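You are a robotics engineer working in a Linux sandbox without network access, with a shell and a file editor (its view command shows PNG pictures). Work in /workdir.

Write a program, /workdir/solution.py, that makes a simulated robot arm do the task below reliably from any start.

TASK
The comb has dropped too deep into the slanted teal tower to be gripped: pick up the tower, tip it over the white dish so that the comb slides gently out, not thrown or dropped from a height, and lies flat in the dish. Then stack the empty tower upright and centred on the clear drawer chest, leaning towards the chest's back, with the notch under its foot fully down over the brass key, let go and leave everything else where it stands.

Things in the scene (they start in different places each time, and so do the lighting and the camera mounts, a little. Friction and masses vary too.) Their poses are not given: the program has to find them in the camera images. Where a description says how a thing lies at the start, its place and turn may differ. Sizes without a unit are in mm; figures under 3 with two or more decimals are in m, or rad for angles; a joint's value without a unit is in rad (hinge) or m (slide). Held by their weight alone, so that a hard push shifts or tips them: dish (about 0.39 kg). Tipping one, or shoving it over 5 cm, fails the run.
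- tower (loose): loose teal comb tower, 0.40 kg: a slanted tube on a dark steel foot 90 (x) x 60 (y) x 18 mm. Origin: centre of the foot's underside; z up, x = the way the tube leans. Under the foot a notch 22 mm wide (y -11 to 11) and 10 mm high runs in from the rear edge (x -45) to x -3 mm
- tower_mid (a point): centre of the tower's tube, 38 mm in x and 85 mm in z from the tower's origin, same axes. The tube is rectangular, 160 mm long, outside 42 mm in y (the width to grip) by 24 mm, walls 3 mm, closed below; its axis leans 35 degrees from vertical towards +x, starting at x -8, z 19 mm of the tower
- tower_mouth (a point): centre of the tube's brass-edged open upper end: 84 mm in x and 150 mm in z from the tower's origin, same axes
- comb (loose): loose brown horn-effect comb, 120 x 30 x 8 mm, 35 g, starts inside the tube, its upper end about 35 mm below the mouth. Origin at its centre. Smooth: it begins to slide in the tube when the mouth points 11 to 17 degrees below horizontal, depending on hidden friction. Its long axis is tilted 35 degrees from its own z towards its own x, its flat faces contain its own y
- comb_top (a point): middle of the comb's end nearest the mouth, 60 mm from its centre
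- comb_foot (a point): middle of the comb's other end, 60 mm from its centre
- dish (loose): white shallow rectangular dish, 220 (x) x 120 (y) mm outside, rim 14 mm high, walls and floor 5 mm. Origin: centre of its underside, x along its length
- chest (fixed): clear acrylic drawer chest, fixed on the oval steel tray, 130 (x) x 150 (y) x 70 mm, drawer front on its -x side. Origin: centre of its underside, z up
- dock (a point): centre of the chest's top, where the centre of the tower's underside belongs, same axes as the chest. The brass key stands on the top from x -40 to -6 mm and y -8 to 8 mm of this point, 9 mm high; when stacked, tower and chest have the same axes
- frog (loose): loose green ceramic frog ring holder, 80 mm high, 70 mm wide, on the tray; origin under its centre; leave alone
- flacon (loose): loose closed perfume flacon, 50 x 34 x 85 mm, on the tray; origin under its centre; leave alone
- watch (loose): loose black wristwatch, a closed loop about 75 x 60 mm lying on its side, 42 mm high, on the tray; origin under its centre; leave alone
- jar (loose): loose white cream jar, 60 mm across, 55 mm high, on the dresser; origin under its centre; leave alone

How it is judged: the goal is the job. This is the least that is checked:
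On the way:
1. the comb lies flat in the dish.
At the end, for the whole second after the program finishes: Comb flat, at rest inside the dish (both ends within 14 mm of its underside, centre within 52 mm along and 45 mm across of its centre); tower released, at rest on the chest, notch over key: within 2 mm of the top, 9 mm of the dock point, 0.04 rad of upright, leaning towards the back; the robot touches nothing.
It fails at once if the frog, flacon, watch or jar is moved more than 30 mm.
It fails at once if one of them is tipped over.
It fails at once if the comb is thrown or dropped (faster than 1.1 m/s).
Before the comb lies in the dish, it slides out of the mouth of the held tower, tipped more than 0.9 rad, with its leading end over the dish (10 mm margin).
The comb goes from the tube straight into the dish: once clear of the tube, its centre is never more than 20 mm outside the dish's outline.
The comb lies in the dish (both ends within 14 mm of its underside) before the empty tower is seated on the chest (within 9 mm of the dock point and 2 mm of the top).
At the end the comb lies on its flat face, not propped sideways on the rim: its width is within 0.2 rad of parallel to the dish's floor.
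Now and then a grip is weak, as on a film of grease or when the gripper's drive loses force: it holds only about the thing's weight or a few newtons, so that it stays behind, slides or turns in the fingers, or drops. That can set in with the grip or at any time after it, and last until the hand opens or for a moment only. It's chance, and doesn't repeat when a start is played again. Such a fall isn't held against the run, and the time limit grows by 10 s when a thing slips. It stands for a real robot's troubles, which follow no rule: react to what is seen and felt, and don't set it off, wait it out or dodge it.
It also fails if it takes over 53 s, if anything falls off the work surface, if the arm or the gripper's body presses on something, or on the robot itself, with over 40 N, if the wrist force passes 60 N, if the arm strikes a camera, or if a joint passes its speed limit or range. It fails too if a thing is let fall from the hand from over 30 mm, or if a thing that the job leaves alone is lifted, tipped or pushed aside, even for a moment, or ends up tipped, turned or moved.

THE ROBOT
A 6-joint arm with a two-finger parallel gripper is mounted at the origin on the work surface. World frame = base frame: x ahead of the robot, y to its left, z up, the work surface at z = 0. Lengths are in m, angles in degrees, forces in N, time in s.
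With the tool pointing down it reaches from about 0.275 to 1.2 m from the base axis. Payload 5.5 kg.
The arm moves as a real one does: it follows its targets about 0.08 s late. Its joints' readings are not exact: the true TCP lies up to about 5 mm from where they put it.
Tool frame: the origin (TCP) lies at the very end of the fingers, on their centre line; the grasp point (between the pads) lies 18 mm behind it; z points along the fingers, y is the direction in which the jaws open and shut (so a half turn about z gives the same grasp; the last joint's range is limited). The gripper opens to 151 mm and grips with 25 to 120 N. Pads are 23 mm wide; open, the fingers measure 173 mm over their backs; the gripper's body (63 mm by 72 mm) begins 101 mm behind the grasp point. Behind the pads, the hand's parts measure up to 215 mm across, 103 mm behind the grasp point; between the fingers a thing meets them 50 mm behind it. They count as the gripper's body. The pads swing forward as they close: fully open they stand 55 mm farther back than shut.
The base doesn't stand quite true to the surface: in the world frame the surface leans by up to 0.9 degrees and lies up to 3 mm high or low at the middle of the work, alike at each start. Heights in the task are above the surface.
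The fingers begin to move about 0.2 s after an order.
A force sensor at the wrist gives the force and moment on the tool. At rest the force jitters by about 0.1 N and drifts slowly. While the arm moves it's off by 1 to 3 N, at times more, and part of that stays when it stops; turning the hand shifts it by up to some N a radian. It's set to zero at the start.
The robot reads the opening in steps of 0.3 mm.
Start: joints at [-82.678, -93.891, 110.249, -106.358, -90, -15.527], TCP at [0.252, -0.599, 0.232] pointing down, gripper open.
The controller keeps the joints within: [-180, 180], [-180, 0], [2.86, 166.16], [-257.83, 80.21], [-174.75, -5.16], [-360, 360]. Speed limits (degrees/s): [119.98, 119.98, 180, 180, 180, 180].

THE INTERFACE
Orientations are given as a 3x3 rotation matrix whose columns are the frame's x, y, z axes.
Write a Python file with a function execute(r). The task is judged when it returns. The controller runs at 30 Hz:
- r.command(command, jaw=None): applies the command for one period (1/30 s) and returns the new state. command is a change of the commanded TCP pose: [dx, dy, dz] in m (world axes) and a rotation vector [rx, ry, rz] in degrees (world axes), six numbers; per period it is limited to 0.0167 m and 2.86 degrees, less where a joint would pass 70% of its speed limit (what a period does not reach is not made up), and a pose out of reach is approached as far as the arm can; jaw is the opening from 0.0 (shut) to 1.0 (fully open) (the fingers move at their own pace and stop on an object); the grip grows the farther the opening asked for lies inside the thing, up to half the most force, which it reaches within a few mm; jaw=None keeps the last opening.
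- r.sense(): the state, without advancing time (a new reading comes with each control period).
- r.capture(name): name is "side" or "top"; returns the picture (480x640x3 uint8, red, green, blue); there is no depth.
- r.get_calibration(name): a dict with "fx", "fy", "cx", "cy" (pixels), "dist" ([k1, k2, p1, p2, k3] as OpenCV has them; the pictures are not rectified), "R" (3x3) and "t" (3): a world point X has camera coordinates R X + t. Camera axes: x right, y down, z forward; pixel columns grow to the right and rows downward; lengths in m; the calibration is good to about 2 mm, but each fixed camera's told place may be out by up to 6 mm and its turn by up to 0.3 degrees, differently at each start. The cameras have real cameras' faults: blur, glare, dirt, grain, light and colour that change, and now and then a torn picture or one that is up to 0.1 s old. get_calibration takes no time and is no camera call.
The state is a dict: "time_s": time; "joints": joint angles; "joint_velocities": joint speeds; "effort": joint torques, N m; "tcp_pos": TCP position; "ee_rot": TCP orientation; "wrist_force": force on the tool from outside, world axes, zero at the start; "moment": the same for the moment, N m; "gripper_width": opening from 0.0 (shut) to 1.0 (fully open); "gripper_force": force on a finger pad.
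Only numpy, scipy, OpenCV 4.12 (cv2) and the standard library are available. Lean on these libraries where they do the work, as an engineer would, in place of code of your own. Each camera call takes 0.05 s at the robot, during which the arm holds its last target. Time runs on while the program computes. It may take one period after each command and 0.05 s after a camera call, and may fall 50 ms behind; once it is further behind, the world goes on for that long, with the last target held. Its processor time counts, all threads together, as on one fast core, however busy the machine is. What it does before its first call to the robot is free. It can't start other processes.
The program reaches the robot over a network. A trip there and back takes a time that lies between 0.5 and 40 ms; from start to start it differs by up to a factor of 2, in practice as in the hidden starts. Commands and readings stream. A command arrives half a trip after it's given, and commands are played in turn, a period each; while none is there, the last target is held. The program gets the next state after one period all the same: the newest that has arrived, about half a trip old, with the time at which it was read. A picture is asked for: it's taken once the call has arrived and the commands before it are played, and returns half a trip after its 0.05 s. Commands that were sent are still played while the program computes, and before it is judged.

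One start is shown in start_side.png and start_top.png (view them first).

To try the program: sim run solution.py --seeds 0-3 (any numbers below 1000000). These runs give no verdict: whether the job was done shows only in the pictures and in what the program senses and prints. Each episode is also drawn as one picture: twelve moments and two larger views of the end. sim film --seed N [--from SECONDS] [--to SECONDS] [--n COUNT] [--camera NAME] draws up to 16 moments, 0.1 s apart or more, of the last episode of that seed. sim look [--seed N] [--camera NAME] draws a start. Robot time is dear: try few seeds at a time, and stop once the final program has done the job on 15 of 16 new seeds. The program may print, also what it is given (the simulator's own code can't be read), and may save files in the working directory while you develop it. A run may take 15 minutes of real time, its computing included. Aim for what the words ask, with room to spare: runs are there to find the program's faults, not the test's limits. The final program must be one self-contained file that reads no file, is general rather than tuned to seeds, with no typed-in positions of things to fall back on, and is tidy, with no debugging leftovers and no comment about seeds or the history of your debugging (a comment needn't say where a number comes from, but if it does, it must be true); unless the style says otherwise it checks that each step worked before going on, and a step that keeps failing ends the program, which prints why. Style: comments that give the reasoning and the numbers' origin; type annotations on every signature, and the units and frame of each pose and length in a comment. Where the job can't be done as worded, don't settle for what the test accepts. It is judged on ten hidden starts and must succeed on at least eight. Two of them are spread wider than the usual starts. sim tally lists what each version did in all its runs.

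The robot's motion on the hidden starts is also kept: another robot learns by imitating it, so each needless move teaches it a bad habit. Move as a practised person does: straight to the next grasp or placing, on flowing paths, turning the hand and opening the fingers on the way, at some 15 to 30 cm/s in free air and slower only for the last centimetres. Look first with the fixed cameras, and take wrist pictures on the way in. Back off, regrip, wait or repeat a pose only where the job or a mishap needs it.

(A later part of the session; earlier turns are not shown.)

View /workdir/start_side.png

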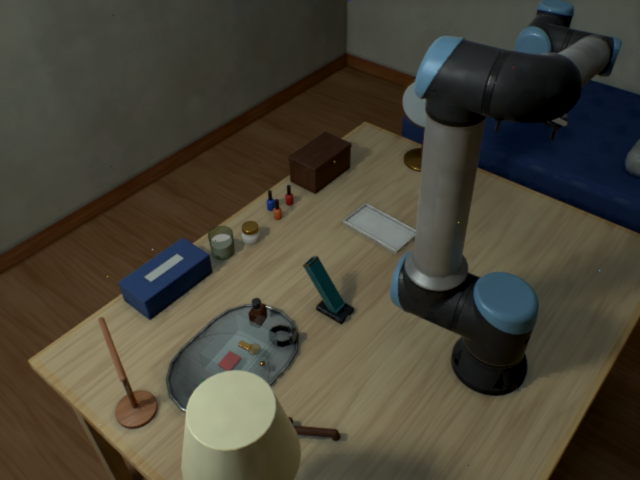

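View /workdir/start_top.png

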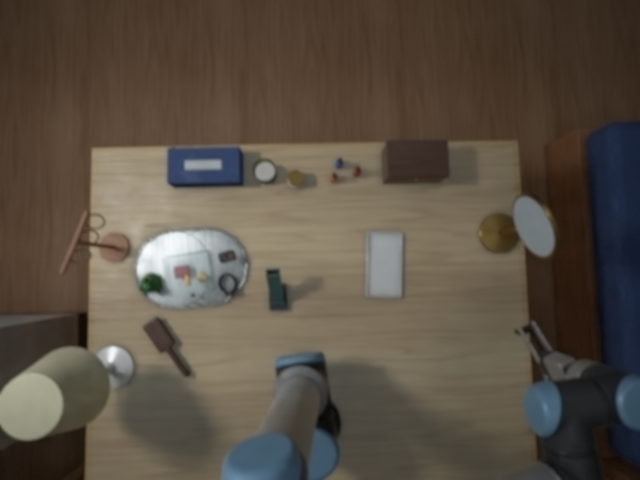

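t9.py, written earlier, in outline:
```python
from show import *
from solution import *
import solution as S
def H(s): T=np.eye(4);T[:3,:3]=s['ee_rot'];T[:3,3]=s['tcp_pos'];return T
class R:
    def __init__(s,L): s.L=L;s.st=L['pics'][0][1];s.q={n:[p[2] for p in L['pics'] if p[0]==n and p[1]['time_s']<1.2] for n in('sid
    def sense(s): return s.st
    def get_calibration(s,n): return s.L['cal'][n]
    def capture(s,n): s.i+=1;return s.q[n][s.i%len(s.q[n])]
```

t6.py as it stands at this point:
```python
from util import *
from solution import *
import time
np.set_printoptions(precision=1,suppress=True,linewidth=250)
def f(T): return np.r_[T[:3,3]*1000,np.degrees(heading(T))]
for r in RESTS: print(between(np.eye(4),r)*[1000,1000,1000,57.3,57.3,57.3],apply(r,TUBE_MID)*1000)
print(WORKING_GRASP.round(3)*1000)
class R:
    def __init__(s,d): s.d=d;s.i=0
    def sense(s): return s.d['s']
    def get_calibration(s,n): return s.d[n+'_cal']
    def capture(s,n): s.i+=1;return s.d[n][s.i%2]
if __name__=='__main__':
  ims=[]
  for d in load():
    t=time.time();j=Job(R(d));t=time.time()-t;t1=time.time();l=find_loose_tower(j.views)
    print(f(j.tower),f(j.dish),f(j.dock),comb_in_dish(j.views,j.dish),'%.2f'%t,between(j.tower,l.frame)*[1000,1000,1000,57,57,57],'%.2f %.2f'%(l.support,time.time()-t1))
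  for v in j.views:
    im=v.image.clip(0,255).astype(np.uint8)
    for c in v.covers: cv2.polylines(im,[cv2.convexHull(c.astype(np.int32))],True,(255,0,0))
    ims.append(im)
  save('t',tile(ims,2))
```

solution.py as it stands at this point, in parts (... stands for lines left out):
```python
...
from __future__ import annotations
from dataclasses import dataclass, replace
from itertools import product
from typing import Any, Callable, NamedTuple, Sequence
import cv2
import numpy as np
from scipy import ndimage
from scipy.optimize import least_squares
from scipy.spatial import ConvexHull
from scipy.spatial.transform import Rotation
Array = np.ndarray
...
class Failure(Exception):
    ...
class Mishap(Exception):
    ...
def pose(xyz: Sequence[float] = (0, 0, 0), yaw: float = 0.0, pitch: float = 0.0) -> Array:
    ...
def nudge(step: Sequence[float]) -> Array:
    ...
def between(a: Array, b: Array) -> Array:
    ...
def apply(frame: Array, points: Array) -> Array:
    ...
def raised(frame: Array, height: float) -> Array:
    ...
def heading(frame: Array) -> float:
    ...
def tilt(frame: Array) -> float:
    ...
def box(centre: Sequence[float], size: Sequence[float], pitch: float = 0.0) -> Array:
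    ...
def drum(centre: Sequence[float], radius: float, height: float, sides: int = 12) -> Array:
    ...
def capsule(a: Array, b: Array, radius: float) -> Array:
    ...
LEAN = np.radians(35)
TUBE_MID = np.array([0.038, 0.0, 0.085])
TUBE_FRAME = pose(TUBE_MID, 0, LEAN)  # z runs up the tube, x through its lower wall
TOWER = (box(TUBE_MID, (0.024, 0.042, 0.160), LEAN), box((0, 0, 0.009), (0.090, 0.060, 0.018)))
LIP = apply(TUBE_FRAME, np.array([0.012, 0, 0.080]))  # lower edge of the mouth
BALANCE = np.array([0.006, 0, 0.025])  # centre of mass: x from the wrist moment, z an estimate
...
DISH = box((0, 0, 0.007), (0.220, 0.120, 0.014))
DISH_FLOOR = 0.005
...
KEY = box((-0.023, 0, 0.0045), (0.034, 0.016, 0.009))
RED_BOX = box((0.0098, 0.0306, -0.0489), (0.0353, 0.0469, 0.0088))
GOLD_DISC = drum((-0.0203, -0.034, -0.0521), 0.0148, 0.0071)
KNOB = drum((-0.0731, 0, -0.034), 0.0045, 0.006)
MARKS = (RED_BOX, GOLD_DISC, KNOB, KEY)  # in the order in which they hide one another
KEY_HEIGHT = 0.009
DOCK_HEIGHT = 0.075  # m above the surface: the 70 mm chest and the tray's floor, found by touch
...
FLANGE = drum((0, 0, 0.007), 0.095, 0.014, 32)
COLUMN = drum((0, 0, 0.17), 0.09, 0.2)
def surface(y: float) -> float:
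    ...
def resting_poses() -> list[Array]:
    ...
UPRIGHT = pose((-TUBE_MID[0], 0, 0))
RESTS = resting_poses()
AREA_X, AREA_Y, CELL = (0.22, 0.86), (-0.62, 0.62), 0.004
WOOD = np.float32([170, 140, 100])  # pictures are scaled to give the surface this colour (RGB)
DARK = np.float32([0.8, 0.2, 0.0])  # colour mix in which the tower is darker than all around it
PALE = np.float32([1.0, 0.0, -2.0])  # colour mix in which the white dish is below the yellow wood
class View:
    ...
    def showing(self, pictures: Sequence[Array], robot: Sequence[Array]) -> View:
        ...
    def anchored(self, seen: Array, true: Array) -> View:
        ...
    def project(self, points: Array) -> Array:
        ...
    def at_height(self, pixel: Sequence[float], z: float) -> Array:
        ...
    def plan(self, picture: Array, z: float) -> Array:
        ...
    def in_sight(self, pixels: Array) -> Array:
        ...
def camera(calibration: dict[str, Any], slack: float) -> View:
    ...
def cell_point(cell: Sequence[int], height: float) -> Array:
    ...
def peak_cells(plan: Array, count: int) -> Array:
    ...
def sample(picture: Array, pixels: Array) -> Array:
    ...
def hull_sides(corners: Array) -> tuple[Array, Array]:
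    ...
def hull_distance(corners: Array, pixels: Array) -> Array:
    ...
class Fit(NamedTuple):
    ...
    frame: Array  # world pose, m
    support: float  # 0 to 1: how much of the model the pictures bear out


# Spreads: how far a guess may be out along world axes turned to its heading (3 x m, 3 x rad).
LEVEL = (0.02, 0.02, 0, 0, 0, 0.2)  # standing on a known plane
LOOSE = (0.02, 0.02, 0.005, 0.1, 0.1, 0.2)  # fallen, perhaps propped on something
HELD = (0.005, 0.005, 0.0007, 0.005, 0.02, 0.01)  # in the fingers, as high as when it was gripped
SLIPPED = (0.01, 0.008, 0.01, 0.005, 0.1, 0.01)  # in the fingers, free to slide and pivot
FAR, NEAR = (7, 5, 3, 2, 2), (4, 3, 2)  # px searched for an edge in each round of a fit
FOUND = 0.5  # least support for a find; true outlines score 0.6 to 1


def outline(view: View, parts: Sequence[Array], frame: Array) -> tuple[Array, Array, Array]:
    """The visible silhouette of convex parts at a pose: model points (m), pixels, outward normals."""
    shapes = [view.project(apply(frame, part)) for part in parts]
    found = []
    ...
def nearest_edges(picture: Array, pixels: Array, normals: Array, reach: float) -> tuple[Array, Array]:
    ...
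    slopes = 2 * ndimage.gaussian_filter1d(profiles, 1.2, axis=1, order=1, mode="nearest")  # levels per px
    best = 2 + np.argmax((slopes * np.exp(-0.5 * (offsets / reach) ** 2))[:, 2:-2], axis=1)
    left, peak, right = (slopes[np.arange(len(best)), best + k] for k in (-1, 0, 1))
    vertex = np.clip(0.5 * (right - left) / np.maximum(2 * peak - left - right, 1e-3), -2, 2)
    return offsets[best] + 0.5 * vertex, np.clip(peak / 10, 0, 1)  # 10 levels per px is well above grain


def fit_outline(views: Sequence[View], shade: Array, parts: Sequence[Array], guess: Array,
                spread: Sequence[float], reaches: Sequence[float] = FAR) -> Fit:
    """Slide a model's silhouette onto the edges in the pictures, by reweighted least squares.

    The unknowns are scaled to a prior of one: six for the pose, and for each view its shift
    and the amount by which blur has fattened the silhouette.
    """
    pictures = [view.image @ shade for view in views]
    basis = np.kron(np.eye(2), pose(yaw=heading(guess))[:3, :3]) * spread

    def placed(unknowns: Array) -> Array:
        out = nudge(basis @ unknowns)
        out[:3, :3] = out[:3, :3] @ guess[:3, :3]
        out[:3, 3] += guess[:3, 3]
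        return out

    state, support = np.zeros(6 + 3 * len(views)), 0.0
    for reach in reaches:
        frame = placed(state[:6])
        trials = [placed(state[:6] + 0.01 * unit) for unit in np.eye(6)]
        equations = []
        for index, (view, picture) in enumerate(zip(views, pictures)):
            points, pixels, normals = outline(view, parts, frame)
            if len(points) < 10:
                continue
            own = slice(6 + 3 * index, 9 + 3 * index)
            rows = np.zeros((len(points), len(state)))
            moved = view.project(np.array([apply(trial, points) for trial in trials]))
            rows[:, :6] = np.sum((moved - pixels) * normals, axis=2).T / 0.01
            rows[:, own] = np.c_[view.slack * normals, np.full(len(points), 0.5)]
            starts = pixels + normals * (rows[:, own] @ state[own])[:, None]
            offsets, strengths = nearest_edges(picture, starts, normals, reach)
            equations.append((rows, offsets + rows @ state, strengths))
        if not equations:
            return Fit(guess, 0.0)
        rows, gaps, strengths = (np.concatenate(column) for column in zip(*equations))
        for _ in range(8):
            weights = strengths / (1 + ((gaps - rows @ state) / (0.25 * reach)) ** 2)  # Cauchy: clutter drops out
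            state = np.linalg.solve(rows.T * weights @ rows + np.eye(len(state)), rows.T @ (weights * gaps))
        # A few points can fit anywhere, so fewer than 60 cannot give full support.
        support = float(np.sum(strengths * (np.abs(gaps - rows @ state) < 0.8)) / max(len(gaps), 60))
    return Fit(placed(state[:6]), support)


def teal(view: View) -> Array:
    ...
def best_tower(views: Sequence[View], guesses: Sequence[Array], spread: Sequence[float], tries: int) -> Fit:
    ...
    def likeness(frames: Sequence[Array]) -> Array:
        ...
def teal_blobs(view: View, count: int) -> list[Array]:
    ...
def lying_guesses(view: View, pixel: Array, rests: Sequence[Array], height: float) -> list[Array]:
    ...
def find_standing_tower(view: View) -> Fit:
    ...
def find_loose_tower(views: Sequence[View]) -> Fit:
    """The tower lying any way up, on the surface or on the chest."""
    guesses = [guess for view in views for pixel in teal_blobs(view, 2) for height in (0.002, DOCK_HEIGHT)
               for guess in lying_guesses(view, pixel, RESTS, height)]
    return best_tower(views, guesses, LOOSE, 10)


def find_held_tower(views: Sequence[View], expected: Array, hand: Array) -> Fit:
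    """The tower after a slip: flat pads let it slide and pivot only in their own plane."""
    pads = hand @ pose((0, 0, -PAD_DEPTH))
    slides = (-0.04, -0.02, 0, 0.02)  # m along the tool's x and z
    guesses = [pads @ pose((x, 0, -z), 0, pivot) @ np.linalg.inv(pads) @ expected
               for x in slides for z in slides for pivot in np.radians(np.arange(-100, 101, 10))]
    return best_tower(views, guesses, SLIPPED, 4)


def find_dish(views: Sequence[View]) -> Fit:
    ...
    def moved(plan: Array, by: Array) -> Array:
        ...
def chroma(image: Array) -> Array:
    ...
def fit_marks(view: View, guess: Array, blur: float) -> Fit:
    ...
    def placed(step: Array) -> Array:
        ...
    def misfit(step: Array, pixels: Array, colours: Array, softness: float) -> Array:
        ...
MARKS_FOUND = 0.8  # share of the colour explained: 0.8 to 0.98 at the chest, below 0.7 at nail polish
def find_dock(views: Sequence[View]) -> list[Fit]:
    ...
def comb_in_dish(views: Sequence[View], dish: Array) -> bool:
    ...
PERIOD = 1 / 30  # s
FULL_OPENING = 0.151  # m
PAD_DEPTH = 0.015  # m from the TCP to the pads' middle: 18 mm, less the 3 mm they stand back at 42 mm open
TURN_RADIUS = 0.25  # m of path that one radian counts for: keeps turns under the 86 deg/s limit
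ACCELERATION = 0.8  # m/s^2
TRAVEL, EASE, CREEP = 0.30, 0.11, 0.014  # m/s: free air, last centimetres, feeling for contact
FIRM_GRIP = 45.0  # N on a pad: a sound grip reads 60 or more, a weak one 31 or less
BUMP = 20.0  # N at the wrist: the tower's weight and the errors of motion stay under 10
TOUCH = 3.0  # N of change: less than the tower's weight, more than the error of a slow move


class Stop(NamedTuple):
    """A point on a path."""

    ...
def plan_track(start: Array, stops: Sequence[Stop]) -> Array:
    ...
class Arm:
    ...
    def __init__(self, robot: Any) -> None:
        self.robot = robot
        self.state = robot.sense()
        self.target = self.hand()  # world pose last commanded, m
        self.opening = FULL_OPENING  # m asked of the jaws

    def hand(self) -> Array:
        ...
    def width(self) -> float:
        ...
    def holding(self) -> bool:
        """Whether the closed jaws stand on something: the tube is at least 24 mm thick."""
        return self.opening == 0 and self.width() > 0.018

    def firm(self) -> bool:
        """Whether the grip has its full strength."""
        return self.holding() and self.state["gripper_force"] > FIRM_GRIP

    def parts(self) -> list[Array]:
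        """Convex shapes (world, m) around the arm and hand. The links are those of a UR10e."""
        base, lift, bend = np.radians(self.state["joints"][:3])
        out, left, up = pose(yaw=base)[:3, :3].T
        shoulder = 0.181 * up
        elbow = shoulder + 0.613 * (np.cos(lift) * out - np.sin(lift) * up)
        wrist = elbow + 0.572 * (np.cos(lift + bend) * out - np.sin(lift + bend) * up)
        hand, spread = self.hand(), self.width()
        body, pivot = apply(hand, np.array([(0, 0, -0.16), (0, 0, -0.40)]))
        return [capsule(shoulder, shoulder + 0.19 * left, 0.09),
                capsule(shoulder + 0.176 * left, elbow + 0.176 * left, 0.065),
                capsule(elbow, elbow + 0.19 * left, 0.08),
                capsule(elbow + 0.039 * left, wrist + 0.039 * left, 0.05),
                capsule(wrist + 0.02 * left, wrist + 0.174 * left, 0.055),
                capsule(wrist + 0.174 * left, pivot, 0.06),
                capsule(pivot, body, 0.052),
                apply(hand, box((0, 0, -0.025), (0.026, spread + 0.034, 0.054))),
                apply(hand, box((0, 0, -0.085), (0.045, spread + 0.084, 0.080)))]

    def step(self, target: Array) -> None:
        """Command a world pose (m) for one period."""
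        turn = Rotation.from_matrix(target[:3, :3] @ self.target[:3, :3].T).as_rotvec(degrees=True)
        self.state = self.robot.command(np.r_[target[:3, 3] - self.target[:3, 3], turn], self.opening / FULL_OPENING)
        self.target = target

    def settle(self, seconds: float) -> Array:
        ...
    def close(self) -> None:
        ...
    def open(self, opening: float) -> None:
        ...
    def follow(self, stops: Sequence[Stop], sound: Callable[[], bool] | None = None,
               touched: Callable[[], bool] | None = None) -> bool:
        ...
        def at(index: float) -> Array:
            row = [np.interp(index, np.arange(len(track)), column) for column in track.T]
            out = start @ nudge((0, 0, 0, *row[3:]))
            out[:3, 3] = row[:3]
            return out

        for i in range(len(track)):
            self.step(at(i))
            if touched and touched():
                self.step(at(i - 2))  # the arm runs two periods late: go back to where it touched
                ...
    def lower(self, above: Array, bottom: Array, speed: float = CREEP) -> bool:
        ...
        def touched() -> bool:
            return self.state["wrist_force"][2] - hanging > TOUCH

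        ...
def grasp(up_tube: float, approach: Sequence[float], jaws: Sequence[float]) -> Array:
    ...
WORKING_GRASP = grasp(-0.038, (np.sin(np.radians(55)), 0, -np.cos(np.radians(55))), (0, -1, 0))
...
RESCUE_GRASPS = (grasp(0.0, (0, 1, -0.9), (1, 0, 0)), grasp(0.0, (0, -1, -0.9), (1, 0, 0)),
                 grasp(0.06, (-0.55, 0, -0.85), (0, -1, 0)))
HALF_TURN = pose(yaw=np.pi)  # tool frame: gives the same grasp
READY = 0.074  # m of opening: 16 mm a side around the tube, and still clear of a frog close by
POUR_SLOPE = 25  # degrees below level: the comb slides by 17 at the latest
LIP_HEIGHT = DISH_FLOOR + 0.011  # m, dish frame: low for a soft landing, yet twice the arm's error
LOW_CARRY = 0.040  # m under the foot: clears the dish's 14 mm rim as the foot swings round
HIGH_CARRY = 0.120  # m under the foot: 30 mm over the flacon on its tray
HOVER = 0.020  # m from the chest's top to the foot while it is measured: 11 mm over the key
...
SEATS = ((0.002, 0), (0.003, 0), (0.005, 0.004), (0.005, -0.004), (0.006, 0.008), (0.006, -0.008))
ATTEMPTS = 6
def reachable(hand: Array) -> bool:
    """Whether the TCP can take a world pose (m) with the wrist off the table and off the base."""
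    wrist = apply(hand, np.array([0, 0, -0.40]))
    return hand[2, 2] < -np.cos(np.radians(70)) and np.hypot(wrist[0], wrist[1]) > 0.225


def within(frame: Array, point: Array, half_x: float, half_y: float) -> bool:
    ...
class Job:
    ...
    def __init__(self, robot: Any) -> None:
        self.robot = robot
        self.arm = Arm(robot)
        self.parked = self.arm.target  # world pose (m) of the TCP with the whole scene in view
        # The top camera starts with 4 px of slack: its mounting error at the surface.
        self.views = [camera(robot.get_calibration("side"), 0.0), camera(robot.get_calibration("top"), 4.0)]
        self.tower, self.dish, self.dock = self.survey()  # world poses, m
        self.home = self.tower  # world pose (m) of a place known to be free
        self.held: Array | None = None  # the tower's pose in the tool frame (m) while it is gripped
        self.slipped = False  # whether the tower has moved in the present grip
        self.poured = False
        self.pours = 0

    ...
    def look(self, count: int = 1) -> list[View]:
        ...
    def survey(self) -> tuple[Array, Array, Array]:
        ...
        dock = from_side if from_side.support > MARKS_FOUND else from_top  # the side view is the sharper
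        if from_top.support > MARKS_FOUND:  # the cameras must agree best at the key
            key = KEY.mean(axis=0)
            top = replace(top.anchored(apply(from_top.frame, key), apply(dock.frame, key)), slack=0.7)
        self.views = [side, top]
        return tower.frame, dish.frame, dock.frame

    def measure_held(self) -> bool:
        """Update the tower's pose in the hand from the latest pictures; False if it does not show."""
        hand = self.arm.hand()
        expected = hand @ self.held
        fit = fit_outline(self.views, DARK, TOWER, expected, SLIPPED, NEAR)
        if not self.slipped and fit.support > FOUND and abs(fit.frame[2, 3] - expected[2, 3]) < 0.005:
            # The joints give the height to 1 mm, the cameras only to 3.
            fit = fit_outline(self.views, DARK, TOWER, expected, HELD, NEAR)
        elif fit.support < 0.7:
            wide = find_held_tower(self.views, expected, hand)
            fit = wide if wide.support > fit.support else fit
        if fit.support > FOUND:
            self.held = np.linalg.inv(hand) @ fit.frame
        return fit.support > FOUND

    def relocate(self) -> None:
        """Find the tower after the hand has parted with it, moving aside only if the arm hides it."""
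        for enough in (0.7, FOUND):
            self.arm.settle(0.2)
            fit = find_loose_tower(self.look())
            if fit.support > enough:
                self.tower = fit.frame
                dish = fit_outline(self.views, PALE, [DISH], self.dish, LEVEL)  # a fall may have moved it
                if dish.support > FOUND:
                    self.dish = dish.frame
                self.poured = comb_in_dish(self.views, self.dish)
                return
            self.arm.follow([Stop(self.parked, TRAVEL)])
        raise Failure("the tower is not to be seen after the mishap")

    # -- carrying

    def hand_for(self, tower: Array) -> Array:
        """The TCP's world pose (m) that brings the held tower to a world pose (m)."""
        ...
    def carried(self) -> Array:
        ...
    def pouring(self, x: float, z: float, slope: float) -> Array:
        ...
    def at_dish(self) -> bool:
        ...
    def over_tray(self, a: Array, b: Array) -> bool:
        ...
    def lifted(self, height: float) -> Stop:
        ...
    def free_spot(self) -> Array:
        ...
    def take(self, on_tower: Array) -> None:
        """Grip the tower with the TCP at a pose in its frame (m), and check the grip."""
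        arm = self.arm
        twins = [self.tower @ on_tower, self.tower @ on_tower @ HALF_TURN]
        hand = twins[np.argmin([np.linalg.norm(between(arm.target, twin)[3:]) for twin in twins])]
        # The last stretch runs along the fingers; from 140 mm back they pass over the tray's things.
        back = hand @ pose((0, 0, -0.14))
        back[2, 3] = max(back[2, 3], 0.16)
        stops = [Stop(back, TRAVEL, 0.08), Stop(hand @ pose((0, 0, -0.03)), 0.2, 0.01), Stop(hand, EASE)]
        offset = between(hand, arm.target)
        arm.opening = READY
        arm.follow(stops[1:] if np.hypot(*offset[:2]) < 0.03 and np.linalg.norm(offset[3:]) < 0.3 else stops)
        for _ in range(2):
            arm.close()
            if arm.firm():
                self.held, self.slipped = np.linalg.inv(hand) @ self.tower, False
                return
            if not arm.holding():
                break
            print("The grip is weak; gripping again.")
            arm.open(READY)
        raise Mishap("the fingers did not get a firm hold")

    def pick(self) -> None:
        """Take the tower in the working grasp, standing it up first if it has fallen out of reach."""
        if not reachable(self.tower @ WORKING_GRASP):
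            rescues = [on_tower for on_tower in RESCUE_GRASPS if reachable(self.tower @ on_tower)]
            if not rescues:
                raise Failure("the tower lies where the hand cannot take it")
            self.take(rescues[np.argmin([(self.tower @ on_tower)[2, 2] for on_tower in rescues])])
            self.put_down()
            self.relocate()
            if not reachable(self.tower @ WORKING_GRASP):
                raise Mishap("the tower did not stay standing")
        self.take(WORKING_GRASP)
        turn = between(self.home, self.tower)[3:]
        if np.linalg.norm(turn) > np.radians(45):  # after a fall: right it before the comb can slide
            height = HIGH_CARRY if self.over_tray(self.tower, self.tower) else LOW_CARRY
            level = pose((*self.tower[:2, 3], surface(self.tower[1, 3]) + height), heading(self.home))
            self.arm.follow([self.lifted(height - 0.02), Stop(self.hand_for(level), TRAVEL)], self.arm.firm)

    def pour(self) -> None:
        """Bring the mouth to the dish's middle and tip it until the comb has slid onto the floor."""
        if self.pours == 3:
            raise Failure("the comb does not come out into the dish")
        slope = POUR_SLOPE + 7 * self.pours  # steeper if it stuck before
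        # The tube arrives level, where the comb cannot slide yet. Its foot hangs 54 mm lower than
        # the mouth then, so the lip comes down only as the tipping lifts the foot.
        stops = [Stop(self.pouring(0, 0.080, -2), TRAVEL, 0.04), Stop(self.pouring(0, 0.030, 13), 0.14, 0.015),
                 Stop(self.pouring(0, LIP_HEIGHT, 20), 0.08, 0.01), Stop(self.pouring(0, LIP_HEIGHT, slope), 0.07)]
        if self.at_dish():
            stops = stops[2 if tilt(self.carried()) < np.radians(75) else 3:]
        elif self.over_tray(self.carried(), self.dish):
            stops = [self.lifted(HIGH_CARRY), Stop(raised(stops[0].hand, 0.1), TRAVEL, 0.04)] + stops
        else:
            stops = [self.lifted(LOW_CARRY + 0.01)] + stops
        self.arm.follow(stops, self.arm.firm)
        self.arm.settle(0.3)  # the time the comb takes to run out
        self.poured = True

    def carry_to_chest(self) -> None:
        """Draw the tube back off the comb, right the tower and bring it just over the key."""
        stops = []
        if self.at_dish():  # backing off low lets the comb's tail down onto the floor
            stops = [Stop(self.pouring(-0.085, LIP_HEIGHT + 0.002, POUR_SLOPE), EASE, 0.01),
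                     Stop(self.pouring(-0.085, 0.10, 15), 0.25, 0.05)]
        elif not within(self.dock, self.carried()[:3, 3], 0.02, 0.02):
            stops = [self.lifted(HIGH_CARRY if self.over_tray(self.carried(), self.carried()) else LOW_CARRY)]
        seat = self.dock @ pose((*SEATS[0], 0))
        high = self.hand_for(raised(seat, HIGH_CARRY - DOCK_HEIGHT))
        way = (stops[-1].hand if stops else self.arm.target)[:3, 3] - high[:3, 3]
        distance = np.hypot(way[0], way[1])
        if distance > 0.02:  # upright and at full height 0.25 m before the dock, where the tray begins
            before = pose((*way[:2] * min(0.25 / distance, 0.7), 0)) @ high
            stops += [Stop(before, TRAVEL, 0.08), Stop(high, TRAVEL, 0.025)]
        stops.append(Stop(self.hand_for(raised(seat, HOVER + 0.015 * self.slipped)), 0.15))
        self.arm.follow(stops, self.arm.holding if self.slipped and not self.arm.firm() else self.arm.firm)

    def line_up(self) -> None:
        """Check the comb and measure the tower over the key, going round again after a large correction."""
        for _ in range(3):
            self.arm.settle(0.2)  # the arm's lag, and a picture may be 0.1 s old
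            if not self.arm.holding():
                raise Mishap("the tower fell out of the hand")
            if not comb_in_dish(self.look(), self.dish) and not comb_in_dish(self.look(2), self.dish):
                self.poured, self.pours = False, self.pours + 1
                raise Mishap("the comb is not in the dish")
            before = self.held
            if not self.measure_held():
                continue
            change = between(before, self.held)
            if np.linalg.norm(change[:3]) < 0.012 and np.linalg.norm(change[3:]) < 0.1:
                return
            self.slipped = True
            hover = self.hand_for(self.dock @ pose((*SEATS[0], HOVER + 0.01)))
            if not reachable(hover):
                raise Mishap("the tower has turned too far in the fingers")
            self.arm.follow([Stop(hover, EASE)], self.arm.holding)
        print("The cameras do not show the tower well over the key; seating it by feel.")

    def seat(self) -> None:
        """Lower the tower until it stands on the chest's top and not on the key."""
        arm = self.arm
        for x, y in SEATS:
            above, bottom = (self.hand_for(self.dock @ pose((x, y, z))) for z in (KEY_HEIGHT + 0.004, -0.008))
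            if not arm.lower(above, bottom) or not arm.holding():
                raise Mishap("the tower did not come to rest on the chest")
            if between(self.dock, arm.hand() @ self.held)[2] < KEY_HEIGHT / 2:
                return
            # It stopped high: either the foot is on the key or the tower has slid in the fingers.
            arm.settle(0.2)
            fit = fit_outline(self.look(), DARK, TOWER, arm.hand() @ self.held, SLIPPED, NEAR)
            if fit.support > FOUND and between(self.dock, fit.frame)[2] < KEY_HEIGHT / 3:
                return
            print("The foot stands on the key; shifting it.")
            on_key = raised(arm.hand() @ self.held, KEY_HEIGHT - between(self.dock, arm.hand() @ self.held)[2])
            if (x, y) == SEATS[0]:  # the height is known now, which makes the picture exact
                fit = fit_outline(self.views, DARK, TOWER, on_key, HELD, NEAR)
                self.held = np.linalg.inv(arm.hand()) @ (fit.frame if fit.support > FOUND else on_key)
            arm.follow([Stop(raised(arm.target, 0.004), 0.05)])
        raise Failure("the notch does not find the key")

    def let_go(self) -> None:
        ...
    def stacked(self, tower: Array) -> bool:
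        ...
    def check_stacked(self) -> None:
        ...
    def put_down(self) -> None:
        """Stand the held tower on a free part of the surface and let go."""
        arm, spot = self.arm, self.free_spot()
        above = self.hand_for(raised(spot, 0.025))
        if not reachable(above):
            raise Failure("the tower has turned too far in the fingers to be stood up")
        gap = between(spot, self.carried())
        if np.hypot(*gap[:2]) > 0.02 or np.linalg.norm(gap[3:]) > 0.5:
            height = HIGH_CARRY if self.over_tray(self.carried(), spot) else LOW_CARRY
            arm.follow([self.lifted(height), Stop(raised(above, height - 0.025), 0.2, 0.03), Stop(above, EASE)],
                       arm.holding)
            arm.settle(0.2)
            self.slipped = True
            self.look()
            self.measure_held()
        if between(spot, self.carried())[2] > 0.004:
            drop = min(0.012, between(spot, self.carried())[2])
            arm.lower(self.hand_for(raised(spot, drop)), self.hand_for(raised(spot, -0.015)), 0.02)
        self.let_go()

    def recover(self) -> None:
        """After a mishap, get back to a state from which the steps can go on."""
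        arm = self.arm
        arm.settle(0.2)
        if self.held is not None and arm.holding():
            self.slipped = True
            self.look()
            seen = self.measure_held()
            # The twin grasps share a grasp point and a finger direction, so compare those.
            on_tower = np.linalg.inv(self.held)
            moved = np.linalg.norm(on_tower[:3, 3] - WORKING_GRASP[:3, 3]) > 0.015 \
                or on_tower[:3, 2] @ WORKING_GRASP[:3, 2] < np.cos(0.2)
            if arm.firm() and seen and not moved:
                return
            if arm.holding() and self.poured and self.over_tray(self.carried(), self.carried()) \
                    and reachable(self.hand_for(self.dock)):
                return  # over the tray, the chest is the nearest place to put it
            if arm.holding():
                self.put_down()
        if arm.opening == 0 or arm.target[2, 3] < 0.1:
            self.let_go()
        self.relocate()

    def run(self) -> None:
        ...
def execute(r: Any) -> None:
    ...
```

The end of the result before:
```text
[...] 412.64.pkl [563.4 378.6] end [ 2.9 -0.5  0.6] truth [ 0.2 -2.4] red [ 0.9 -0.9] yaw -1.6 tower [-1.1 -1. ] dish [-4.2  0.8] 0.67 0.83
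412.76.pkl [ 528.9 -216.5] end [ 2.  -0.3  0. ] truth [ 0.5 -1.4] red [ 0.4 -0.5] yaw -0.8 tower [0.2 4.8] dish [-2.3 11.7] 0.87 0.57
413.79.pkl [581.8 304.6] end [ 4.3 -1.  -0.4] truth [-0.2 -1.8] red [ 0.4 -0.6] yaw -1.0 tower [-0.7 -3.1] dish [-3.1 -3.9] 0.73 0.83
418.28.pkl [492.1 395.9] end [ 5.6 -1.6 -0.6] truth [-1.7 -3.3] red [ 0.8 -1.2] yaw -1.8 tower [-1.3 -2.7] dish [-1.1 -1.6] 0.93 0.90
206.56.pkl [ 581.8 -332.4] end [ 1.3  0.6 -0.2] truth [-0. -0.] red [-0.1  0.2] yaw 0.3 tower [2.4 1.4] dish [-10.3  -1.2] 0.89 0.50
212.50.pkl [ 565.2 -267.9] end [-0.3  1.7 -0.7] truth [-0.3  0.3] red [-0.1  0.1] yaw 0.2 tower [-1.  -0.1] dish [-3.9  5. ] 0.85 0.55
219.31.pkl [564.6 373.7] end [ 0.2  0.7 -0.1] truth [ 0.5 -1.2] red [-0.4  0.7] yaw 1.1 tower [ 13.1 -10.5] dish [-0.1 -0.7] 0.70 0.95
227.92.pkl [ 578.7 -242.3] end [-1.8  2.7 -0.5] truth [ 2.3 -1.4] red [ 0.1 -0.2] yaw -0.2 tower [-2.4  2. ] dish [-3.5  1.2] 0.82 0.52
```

```bash
cd /workdir; cat > t10.py <<'E'
from t9 import *
L=run('data/r1799218219.31.pkl');j=Job(R(L));ims=[]
print(fit_outline(j.views[:1],DARK,TOWER,j.tower,LEVEL).support)
for v in j.views:
    px=outline(v,TOWER,j.tower)[1];c=px.mean(0).astype(int)-50
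    for im in (v.image,np.repeat(teal(v)[...,None],3,2)*600+60):
      k=cv2.resize(im[c[1]:c[1]+100,c[0]:c[0]+100],(500,500),interpolation=cv2.INTER_CUBIC).clip(0,255).astype(np.uint8)
      for p in ((px-c+.5)*5).astype(int): cv2.circle(k,tuple(map(int,p)),1,(255,0,255))
      ims.append(k)
save('t',tile(ims,4))
E
python3 t10.py
```

View /workdir/pics/t.png

```text
0.9252336621284485
```

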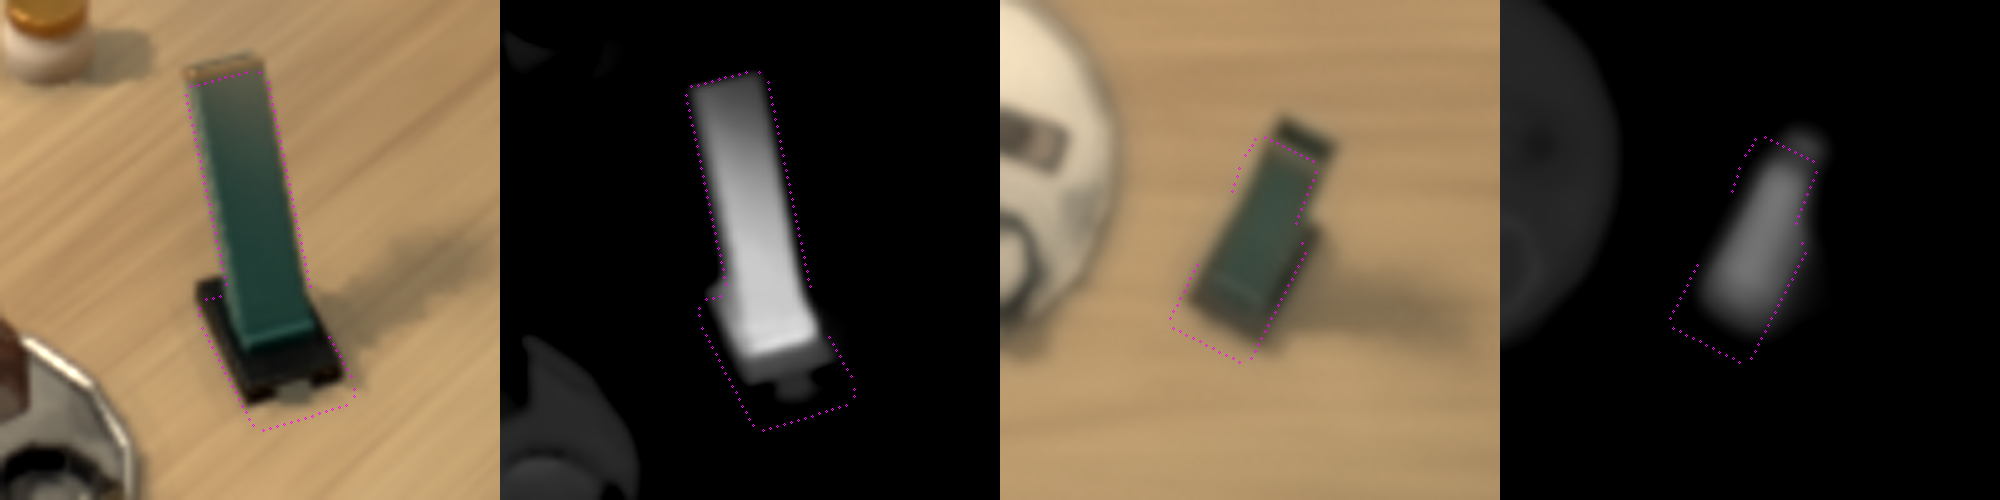

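```bash
cd /workdir; python3 - <<'E'
s=open('solution.py').read()
def rep(a,b):
    global s
    assert s.count(a)==1,(s.count(a),a)
    s=s.replace(a,b)
def span(a,b,new):
    global s
    i=s.index(a);j=s.index(b,i);s=s[:i]+new+s[j:]
span("HELD = (0.005","FOUND = 0.5",'''HELD = (0.005, 0.004, 0.0007, 0.005, 0.02, 0.01)  # in the fingers; the joints give the height
SLIPPED = (0.01, 0.0015, 0.01, 0.005, 0.1, 0.01)  # free to slide and pivot, but only in the pads' plane
REACHES = (6, 3, 2, 2)  # px searched for an edge in each round of a fit
''')
span("def fit_outline(","def teal(",'''def best_slide(outlines: Sequence[tuple[Array, Array, Array, Array]], spread: Sequence[float]) -> Array:
    """The shift (in spreads) along the two loosest axes that puts outlines on the most edge.

    The tube's long sides match all along it, so a fit alone can stall with the ends wrong.
    Each outline is (picture, pixels, normals, px moved along the normals per spread).
    """
    steps = np.zeros((21 ** 2, 3))
    for axis, column in zip(np.argsort(spread[:3])[1:], np.mgrid[-1:1:21j, -1:1:21j].reshape(2, -1)):
        steps[:, axis] = column * min(2, 0.02 / spread[axis])  # two spreads, 20 mm at most
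    score = 0
    for picture, pixels, normals, rates in outlines:
        moved = pixels + normals * (steps @ rates.T)[..., None]
        score += (sample(picture, moved + normals) - sample(picture, moved - normals)).clip(0, 50).sum(axis=1)
    return steps[np.argmax(score)]


def fit_outline(views: Sequence[View], shade: Array, parts: Sequence[Array], guess: Array,
                spread: Sequence[float]) -> Fit:
    """Slide a model's silhouette onto the edges in the pictures, by reweighted least squares.

    The unknowns are scaled to a prior of one: six for the pose, and for each view its shift
    and the amount by which blur has fattened the silhouette.
    """
    pictures = [view.image @ shade for view in views]
    basis = np.kron(np.eye(2), pose(yaw=heading(guess))[:3, :3]) * spread

    def placed(unknowns: Array) -> Array:
        out = nudge(basis @ unknowns)
        out[:3, :3] = out[:3, :3] @ guess[:3, :3]
        out[:3, 3] += guess[:3, 3]
        return out

    def linearised(unknowns: Array) -> list[tuple[Array, Array, Array, Array]]:
        """Per view: picture, outline pixels, normals, and px moved along them per unknown."""
        frame = placed(unknowns[:6])
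        trials = [placed(unknowns[:6] + 0.01 * unit) for unit in np.eye(6)]
        outlines = []
        for index, (view, picture) in enumerate(zip(views, pictures)):
            points, pixels, normals = outline(view, parts, frame)
            if len(points) >= 10:
                own = slice(6 + 3 * index, 9 + 3 * index)
                rates = np.zeros((len(points), len(unknowns)))
                moved = view.project(np.array([apply(trial, points) for trial in trials]))
                rates[:, :6] = np.sum((moved - pixels) * normals, axis=2).T / 0.01
                rates[:, own] = np.c_[view.slack * normals, np.full(len(points), 0.5)]
                outlines.append((picture, pixels + normals * (rates[:, own] @ unknowns[own])[:, None], normals, rates))
        return outlines

    state, support = np.zeros(6 + 3 * len(views)), 0.0
    for number, reach in enumerate(REACHES):
        outlines = linearised(state)
        if outlines and number == 2:  # by now the turn is about right
            state[:3] += best_slide([(*o[:3], o[3][:, :3]) for o in outlines], spread)
            outlines = linearised(state)
        if not outlines:
            return Fit(guess, 0.0)
        rates = np.vstack([o[3] for o in outlines])
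        offsets, strengths = np.hstack([nearest_edges(*o[:3], reach) for o in outlines])
        gaps = offsets + rates @ state
        for _ in range(8):
            weights = strengths / (1 + ((gaps - rates @ state) / (0.25 * reach)) ** 2)  # Cauchy: clutter drops out
            state = np.linalg.solve(rates.T * weights @ rates + np.eye(len(state)), rates.T @ (weights * gaps))
        # A few points can fit anywhere, so fewer than 60 cannot give full support.
        support = float(np.sum(strengths * (np.abs(gaps - rates @ state) < 0.8)) / max(len(gaps), 60))
    return Fit(placed(state[:6]), support)


''')
rep("np.arange(-100, 101, 10))]\n    return best_tower(views, guesses, SLIPPED, 4)","np.arange(-50, 51, 10))]\n    return best_tower(views, guesses, SLIPPED, 3)")
rep("LEVEL, 5)","LEVEL, 3)");rep("LOOSE, 10)","LOOSE, 8)")
rep('''BUMP = 20.0''','''JOLT = 1.5  # N of change on a pad in one period: under 0.6 in sound carrying, 3 or more in a slip
BUMP = 20.0''')
rep('''        self.opening = FULL_OPENING  # m asked of the jaws
''','''        self.opening = FULL_OPENING  # m asked of the jaws
        self.previous = self.state
''')
rep('''    def parts(self)''','''    def steady(self) -> bool:
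        """Whether the grip is firm and has not just jumped, as it does in even the briefest slip."""
        return self.firm() and abs(self.state["gripper_force"] - self.previous["gripper_force"]) < JOLT

    def parts(self)''')
rep('''        self.state = self.robot.command(''','''        self.previous = self.state
        self.state = self.robot.command(''')
rep('''            return self.state["wrist_force"][2] - hanging > TOUCH''','''            return min(self.state["wrist_force"][2], self.previous["wrist_force"][2]) - hanging > TOUCH''')
rep("self.step(at(i - 2))  # the arm runs two periods late: go back to where it touched","self.step(at(i - 3))  # the arm runs that late: go back to where it touched")
rep('''        self.slipped = False  # whether the tower has moved in the present grip
''','''        self.unsure = False  # whether it has slipped since `held` was last measured
''')
span("    def measure_held(","    def relocate(",'''    def measure_held(self) -> bool:
        """Update the tower's pose in the hand from the latest pictures; False if it does not show."""
        hand = self.arm.hand()
        expected = hand @ self.held
        fit = fit_outline(self.views, DARK, TOWER, expected, SLIPPED)
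        change = between(expected, fit.frame)
        if not self.unsure and fit.support > FOUND and abs(change[2]) < 0.006 and abs(change[4]) < 0.06:
            fit = fit_outline(self.views, DARK, TOWER, expected, HELD)  # no slip: the height is known better
        elif fit.support < 0.7:
            wide = find_held_tower(self.views, expected, hand)
            fit = wide if wide.support > fit.support + 0.1 else fit
        if fit.support > FOUND:
            self.held, self.unsure = np.linalg.inv(hand) @ fit.frame, False
        return fit.support > FOUND

    def grounded(self, tower: Array) -> Array:
        """A loose tower's world pose (m) with its height, which the cameras give poorly, put right."""
        corners = apply(tower, np.vstack(TOWER))
        lowest = corners[corners[:, 2].argmin()]
        floor = surface(lowest[1])
        if within(self.dock, lowest, 0.065, 0.075):
            floor = self.dock[2, 3]
        elif within(self.dish, lowest, 0.11, 0.06) or within(self.dock, lowest, 0.12, 0.18):
            floor += DISH_FLOOR  # the tray's floor is as thick
        if abs(floor - lowest[2]) > 0.008:
            return tower
        return fit_outline(self.views, DARK, TOWER, raised(tower, floor - lowest[2]), (0.01, 0.01, 0, 0.02, 0.02, 0.05)).frame

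''')
rep('''                self.tower = fit.frame
                dish = fit''','''                dish = fit''')
rep('''                self.poured = comb_in_dish(self.views, self.dish)
''','''                self.tower, self.poured = self.grounded(fit.frame), comb_in_dish(self.views, self.dish)
''')
rep('''                self.held, self.slipped = np.linalg.inv(hand) @ self.tower, False
                return''','''                # The jaws have centred the tube, so this picture ties the cameras to the pads' plane.
                fit = fit_outline(self.look(), DARK, TOWER, self.tower, HELD)
                self.held = np.linalg.inv(arm.hand()) @ (fit.frame if fit.support > FOUND else self.tower)
                self.unsure = False
                return''')
s=s.replace("TRAVEL)], self.arm.firm)","TRAVEL)], self.arm.steady)").replace("self.arm.follow(stops, self.arm.firm)","self.arm.follow(stops, self.arm.steady)")
rep('''        self.arm.settle(0.3)  # the time the comb takes to run out
''','''        self.arm.follow([Stop(self.arm.target, EASE)] , self.arm.steady)
        self.arm.settle(0.3)  # the time the comb takes to run out
''')
rep('''        self.arm.follow([Stop(self.arm.target, EASE)] , self.arm.steady)
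''','')
rep("HOVER + 0.015 * self.slipped","HOVER + 0.015 * self.unsure")
rep("self.arm.follow(stops, self.arm.holding if self.slipped and not self.arm.firm() else self.arm.firm)","self.arm.follow(stops, self.arm.steady if self.arm.firm() else self.arm.holding)")
rep('''            before = self.held
''','''            before = self.held
            self.unsure |= not self.arm.firm()
''')
rep('''            self.slipped = True
            hover =''','''            hover =''')
span("            arm.settle(0.2)\n            fit = fit_outline(self.look(), DARK, TOWER, arm.hand() @ self.held, SLIPPED","            arm.follow([Stop(raised(arm.target, 0.004)",'''            arm.settle(0.2)
            self.unsure = True
            self.look()
            self.measure_held()
            height = between(self.dock, arm.hand() @ self.held)[2]
            if height < KEY_HEIGHT / 2:
                return
            print("The foot stands on the key; shifting it.")
            self.held = np.linalg.inv(arm.hand()) @ raised(arm.hand() @ self.held, KEY_HEIGHT - height)
            self.measure_held()  # with the height known, the pictures give the rest exactly
''')
rep('''            self.slipped = True
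            self.look()
            self.measure_held()
        if between''','''            self.unsure = True
            self.look()
            self.measure_held()
        if between''')
span("            self.slipped = True\n            self.look()\n            seen =","            if arm.holding() and self.poured",'''            self.unsure = True
            self.look()
            self.measure_held()
            if arm.firm() and self.workable():
                return
''')
rep('''    def recover(self)''','''    def workable(self) -> bool:
        """Whether the tower sits in the fingers well enough to finish the job."""
        pads = apply(np.linalg.inv(self.held @ TUBE_FRAME), np.array([0, 0, -PAD_DEPTH]))  # tube frame, m
        hands = [self.hand_for(self.dock)] + ([] if self.poured else [self.pouring(0, LIP_HEIGHT, POUR_SLOPE)])
        jaws_across = abs(self.held[1, 1]) > 0.9
        return jaws_across and abs(pads[0]) < 0.016 and pads[2] < 0 and all(reachable(hand) for hand in hands)

    def recover(self)''')
rep("np.radians(70)) and","np.radians(73)) and")
assert 'slipped' not in s.replace('has slipped',''), [l for l in s.split('\n') if 'slipped' in l]
open('solution.py','w').write(s)
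E
cat > t11.py <<'E'
from t9 import *
U=np.array([1000]*3+[57.3]*3)
for fn in sorted(glob.glob('data/r*'))[:13]:
    L=run(fn);j=Job(R(L))
    if len(L['pics'])!=16 or L['pics'][6][1]['time_s']>6 or L['pics'][8][1]['time_s']>10 : print(fn,between(np.eye(4),j.tower)*U);continue
    V=at(j,L,6);h=j.arm.hand();g=fit_outline(V,DARK,TOWER,j.tower,HELD);held=np.linalg.inv(h)@g.frame
    out=['grip',(between(j.tower,g.frame)*U)[[0,1,2,4]],'%.2f'%g.support]
    for i,n in((8,'pour'),(10,'hover')):
        V=at(j,L,i);e=j.arm.hand()@held
        for sp in (SLIPPED,HELD)[:1+(i==10)]:
            f=fit_outline(V,DARK,TOWER,e,sp);out+=[n,(between(e,f.frame)*U)[[0,1,2,4]],'%.2f'%f.support]
    out+=['contact %.1f'%(between(j.dock,H(L['pics'][12][1])@held)[2]*1000)]
    print(*out)
E
python3 t11.py;  OMP_NUM_THREADS=1 python3 t6.py | tail -14
```

```text
grip [ 0.9 -3.9 -0.1 -0.2] 1.00 pour [12.8  2.5 10.5 -0.8] 0.67 hover [ 2.7 -0.4  1.7 -1.4] 0.82 hover [ 3.2 -2.2  0.1 -1. ] 0.83 contact -0.5
grip [ 0.7  2.6 -0.1  0.1] 0.89 pour [-3.6 -0.4 -4.6  0.7] 0.19 hover [-3.2  0.2 -1.9 -0.9] 0.85 hover [-4.   0.6 -0.2 -0.7] 0.83 contact -0.9
grip [ 0.9  2.1  0.1 -0.1] 0.94 pour [-2.5 -0.2  1.1 -0.3] 0.90 hover [ 0.4 -0.1  0.3 -1.1] 0.80 hover [ 0.2 -0.5  0.  -0.7] 0.81 contact -1.2
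grip [ 1.   3.4  0.1 -0. ] 0.97 pour [-1.1 -0.   0.8 -0.3] 0.83 hover [ 0.9 -0.2  1.2 -1.3] 0.79 hover [ 1.1 -1.2  0.1 -0.7] 0.79 contact -0.5
grip [ 1.1 -3.8  0.1 -1. ] 0.96 pour [ 2.3  2.8  5.8 -0.5] 0.84 hover [-0.2 -0.3  0.6 -0.9] 0.90 hover [-0.1 -1.   0.  -0.7] 0.90 contact -0.2
grip [ 1.2  3.5  0.  -0.1] 0.95 pour [-7.1 -1.1  0.7  0.7] 0.34 hover [ 0.6 -0.  -2.  -1.4] 0.77 hover [-0.4  0.8 -0.1 -1. ] 0.76 contact -1.0
grip [ 0.9  3.8  0.2 -0.1] 0.96 pour [ 1.6 -0.1 -3.8 -0.1] 0.77 hover [ 2.7  0.  -2.6 -0.6] 0.86 hover [ 1.1  2.  -0.2 -0.3] 0.86 contact -1.3
grip [ 1.   2.1 -0.2  0.1] 0.97 pour [-2.5 -0.1 -4.6  0. ] 0.22 hover [ 0.3  0.5 -1.2 -1.2] 0.87 hover [-0.9  1.1 -0.1 -0.7] 0.87 contact -1.1
grip [ 0.9  1.1 -0.1 -0.1] 0.96 pour [-1.  -0.1  0.6 -0.2] 0.57 hover [ 0.5  2.8 -6.6 -1.4] 0.98 hover [-4.5  5.5 -0.3 -0.8] 0.88 contact 2.2
data/r1799218206.56.pkl [436.7 -58.2  -4.3   0.    0.   15.9]
data/r1799218212.50.pkl [507.5 -22.8  -4.2   0.    0.   22.9]
data/r1799218219.31.pkl [480.1  87.3  -3.9   0.    0.  -26.9]
data/r1799218227.92.pkl [460.5  35.4  -4.    0.    0.   15.9]
[539.7  63.4  -4.  -20. ] [586.4 262.6  -3.2  13. ] [ 595.4 -170.9   70.6    0.1] False 0.81 [-2.4  1.5  2.7  0.5 -0.1  0.8] 0.82 0.68
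[456.1  38.   -4.1 -21.3] [ 519.6 -280.3   -4.8    9. ] [570.3 367.6  72.2  -5. ] False 0.51 [ 1.1 -0.7 -1.4  0.1  0.   0.2] 0.95 0.63
[499.2  53.9  -4.   16.3] [ 546.7 -333.3   -5.   -17.9] [602.1 335.1  72.1 -11. ] False 0.53 [ 0.2  0.1 -0.2  0.4 -0.4  1. ] 0.97 0.62
[546.2  25.5  -4.   26.6] [574.7 326.4  -3.  -13.5] [ 562.3 -360.    70.     0.5] False 0.52 [-0.1 -1.1 -1.   0.1  0.3 -0.1] 0.98 0.63
[539.1 -66.5  -4.4  10.4] [ 582.1 -346.1   -5.   -13.1] [609.8 361.3  72.2 -11.1] False 0.59 [-0.2  0.3  0.2  0.2 -0.1  0.4] 0.97 0.64
[539.4 -42.9  -4.3 -15.8] [557.  164.1  -3.5 -18.3] [ 593.  -328.6   70.1   -6.1] False 0.58 [-2.8  1.4  2.7  0.2  0.4  0.6] 0.96 0.63
[579.   90.   -3.9  24.9] [597.2 276.2  -3.2 -10.5] [ 522.7 -194.8   70.5   10.9] False 0.78 [-0.1  1.3  1.2  0.2 -0.6  1.1] 0.98 0.61
[585.5  -2.6  -4.2  -6. ] [630.1 313.3  -3.1  13.2] [ 557.3 -287.8   70.2  -10.7] False 0.79 [-0.3  1.1  1.2  0.2 -0.6  0.4] 0.98 0.63
[495.8  65.8  -4.  -12.9] [536.9 333.4  -3.   16.8] [ 528.9 -216.5   70.4   -2. ] False 0.53 [-2.5  2.1  3.4  0.5 -0.1  0.8] 0.97 0.59
[544.8 126.5  -3.8 -22.6] [ 604.6 -271.7   -4.8   -5.2] [563.4 378.6  72.2   1. ] False 0.50 [-0.3  0.1  0.4  0.1 -0.1  0.2] 0.97 0.60
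[567.2 -53.9  -4.3  -2.7] [ 600.1 -294.9   -4.9   13.3] [581.9 304.5  72.   -7. ] False 0.55 [ 1.3 -0.9 -1.6  0.5 -0.2  0.5] 0.98 0.60
[436.5 -15.9  -4.2  -1.7] [ 641.1 -281.6   -4.8  -14.8] [492.2 395.8  72.3  -8.3] False 0.80 [-0.3  0.2  0.3  0.2  0.1  0.4] 0.96 0.61
[436.7 -58.2  -4.3  15.9] [648.5 297.9  -3.1 -15.3] [ 581.8 -332.4   70.1  -14. ] False 0.52 [ 0.5 -0.1 -0.3  0.  -0.3  0.1] 0.97 0.61
[460.5  35.4  -4.   15.9] [531.8 307.9  -3.1 -19.9] [ 578.7 -242.4   70.4  -13.1] False 0.51 [-0.9  2.2  2.3  0.2  0.   0.1] 0.93 0.61
```

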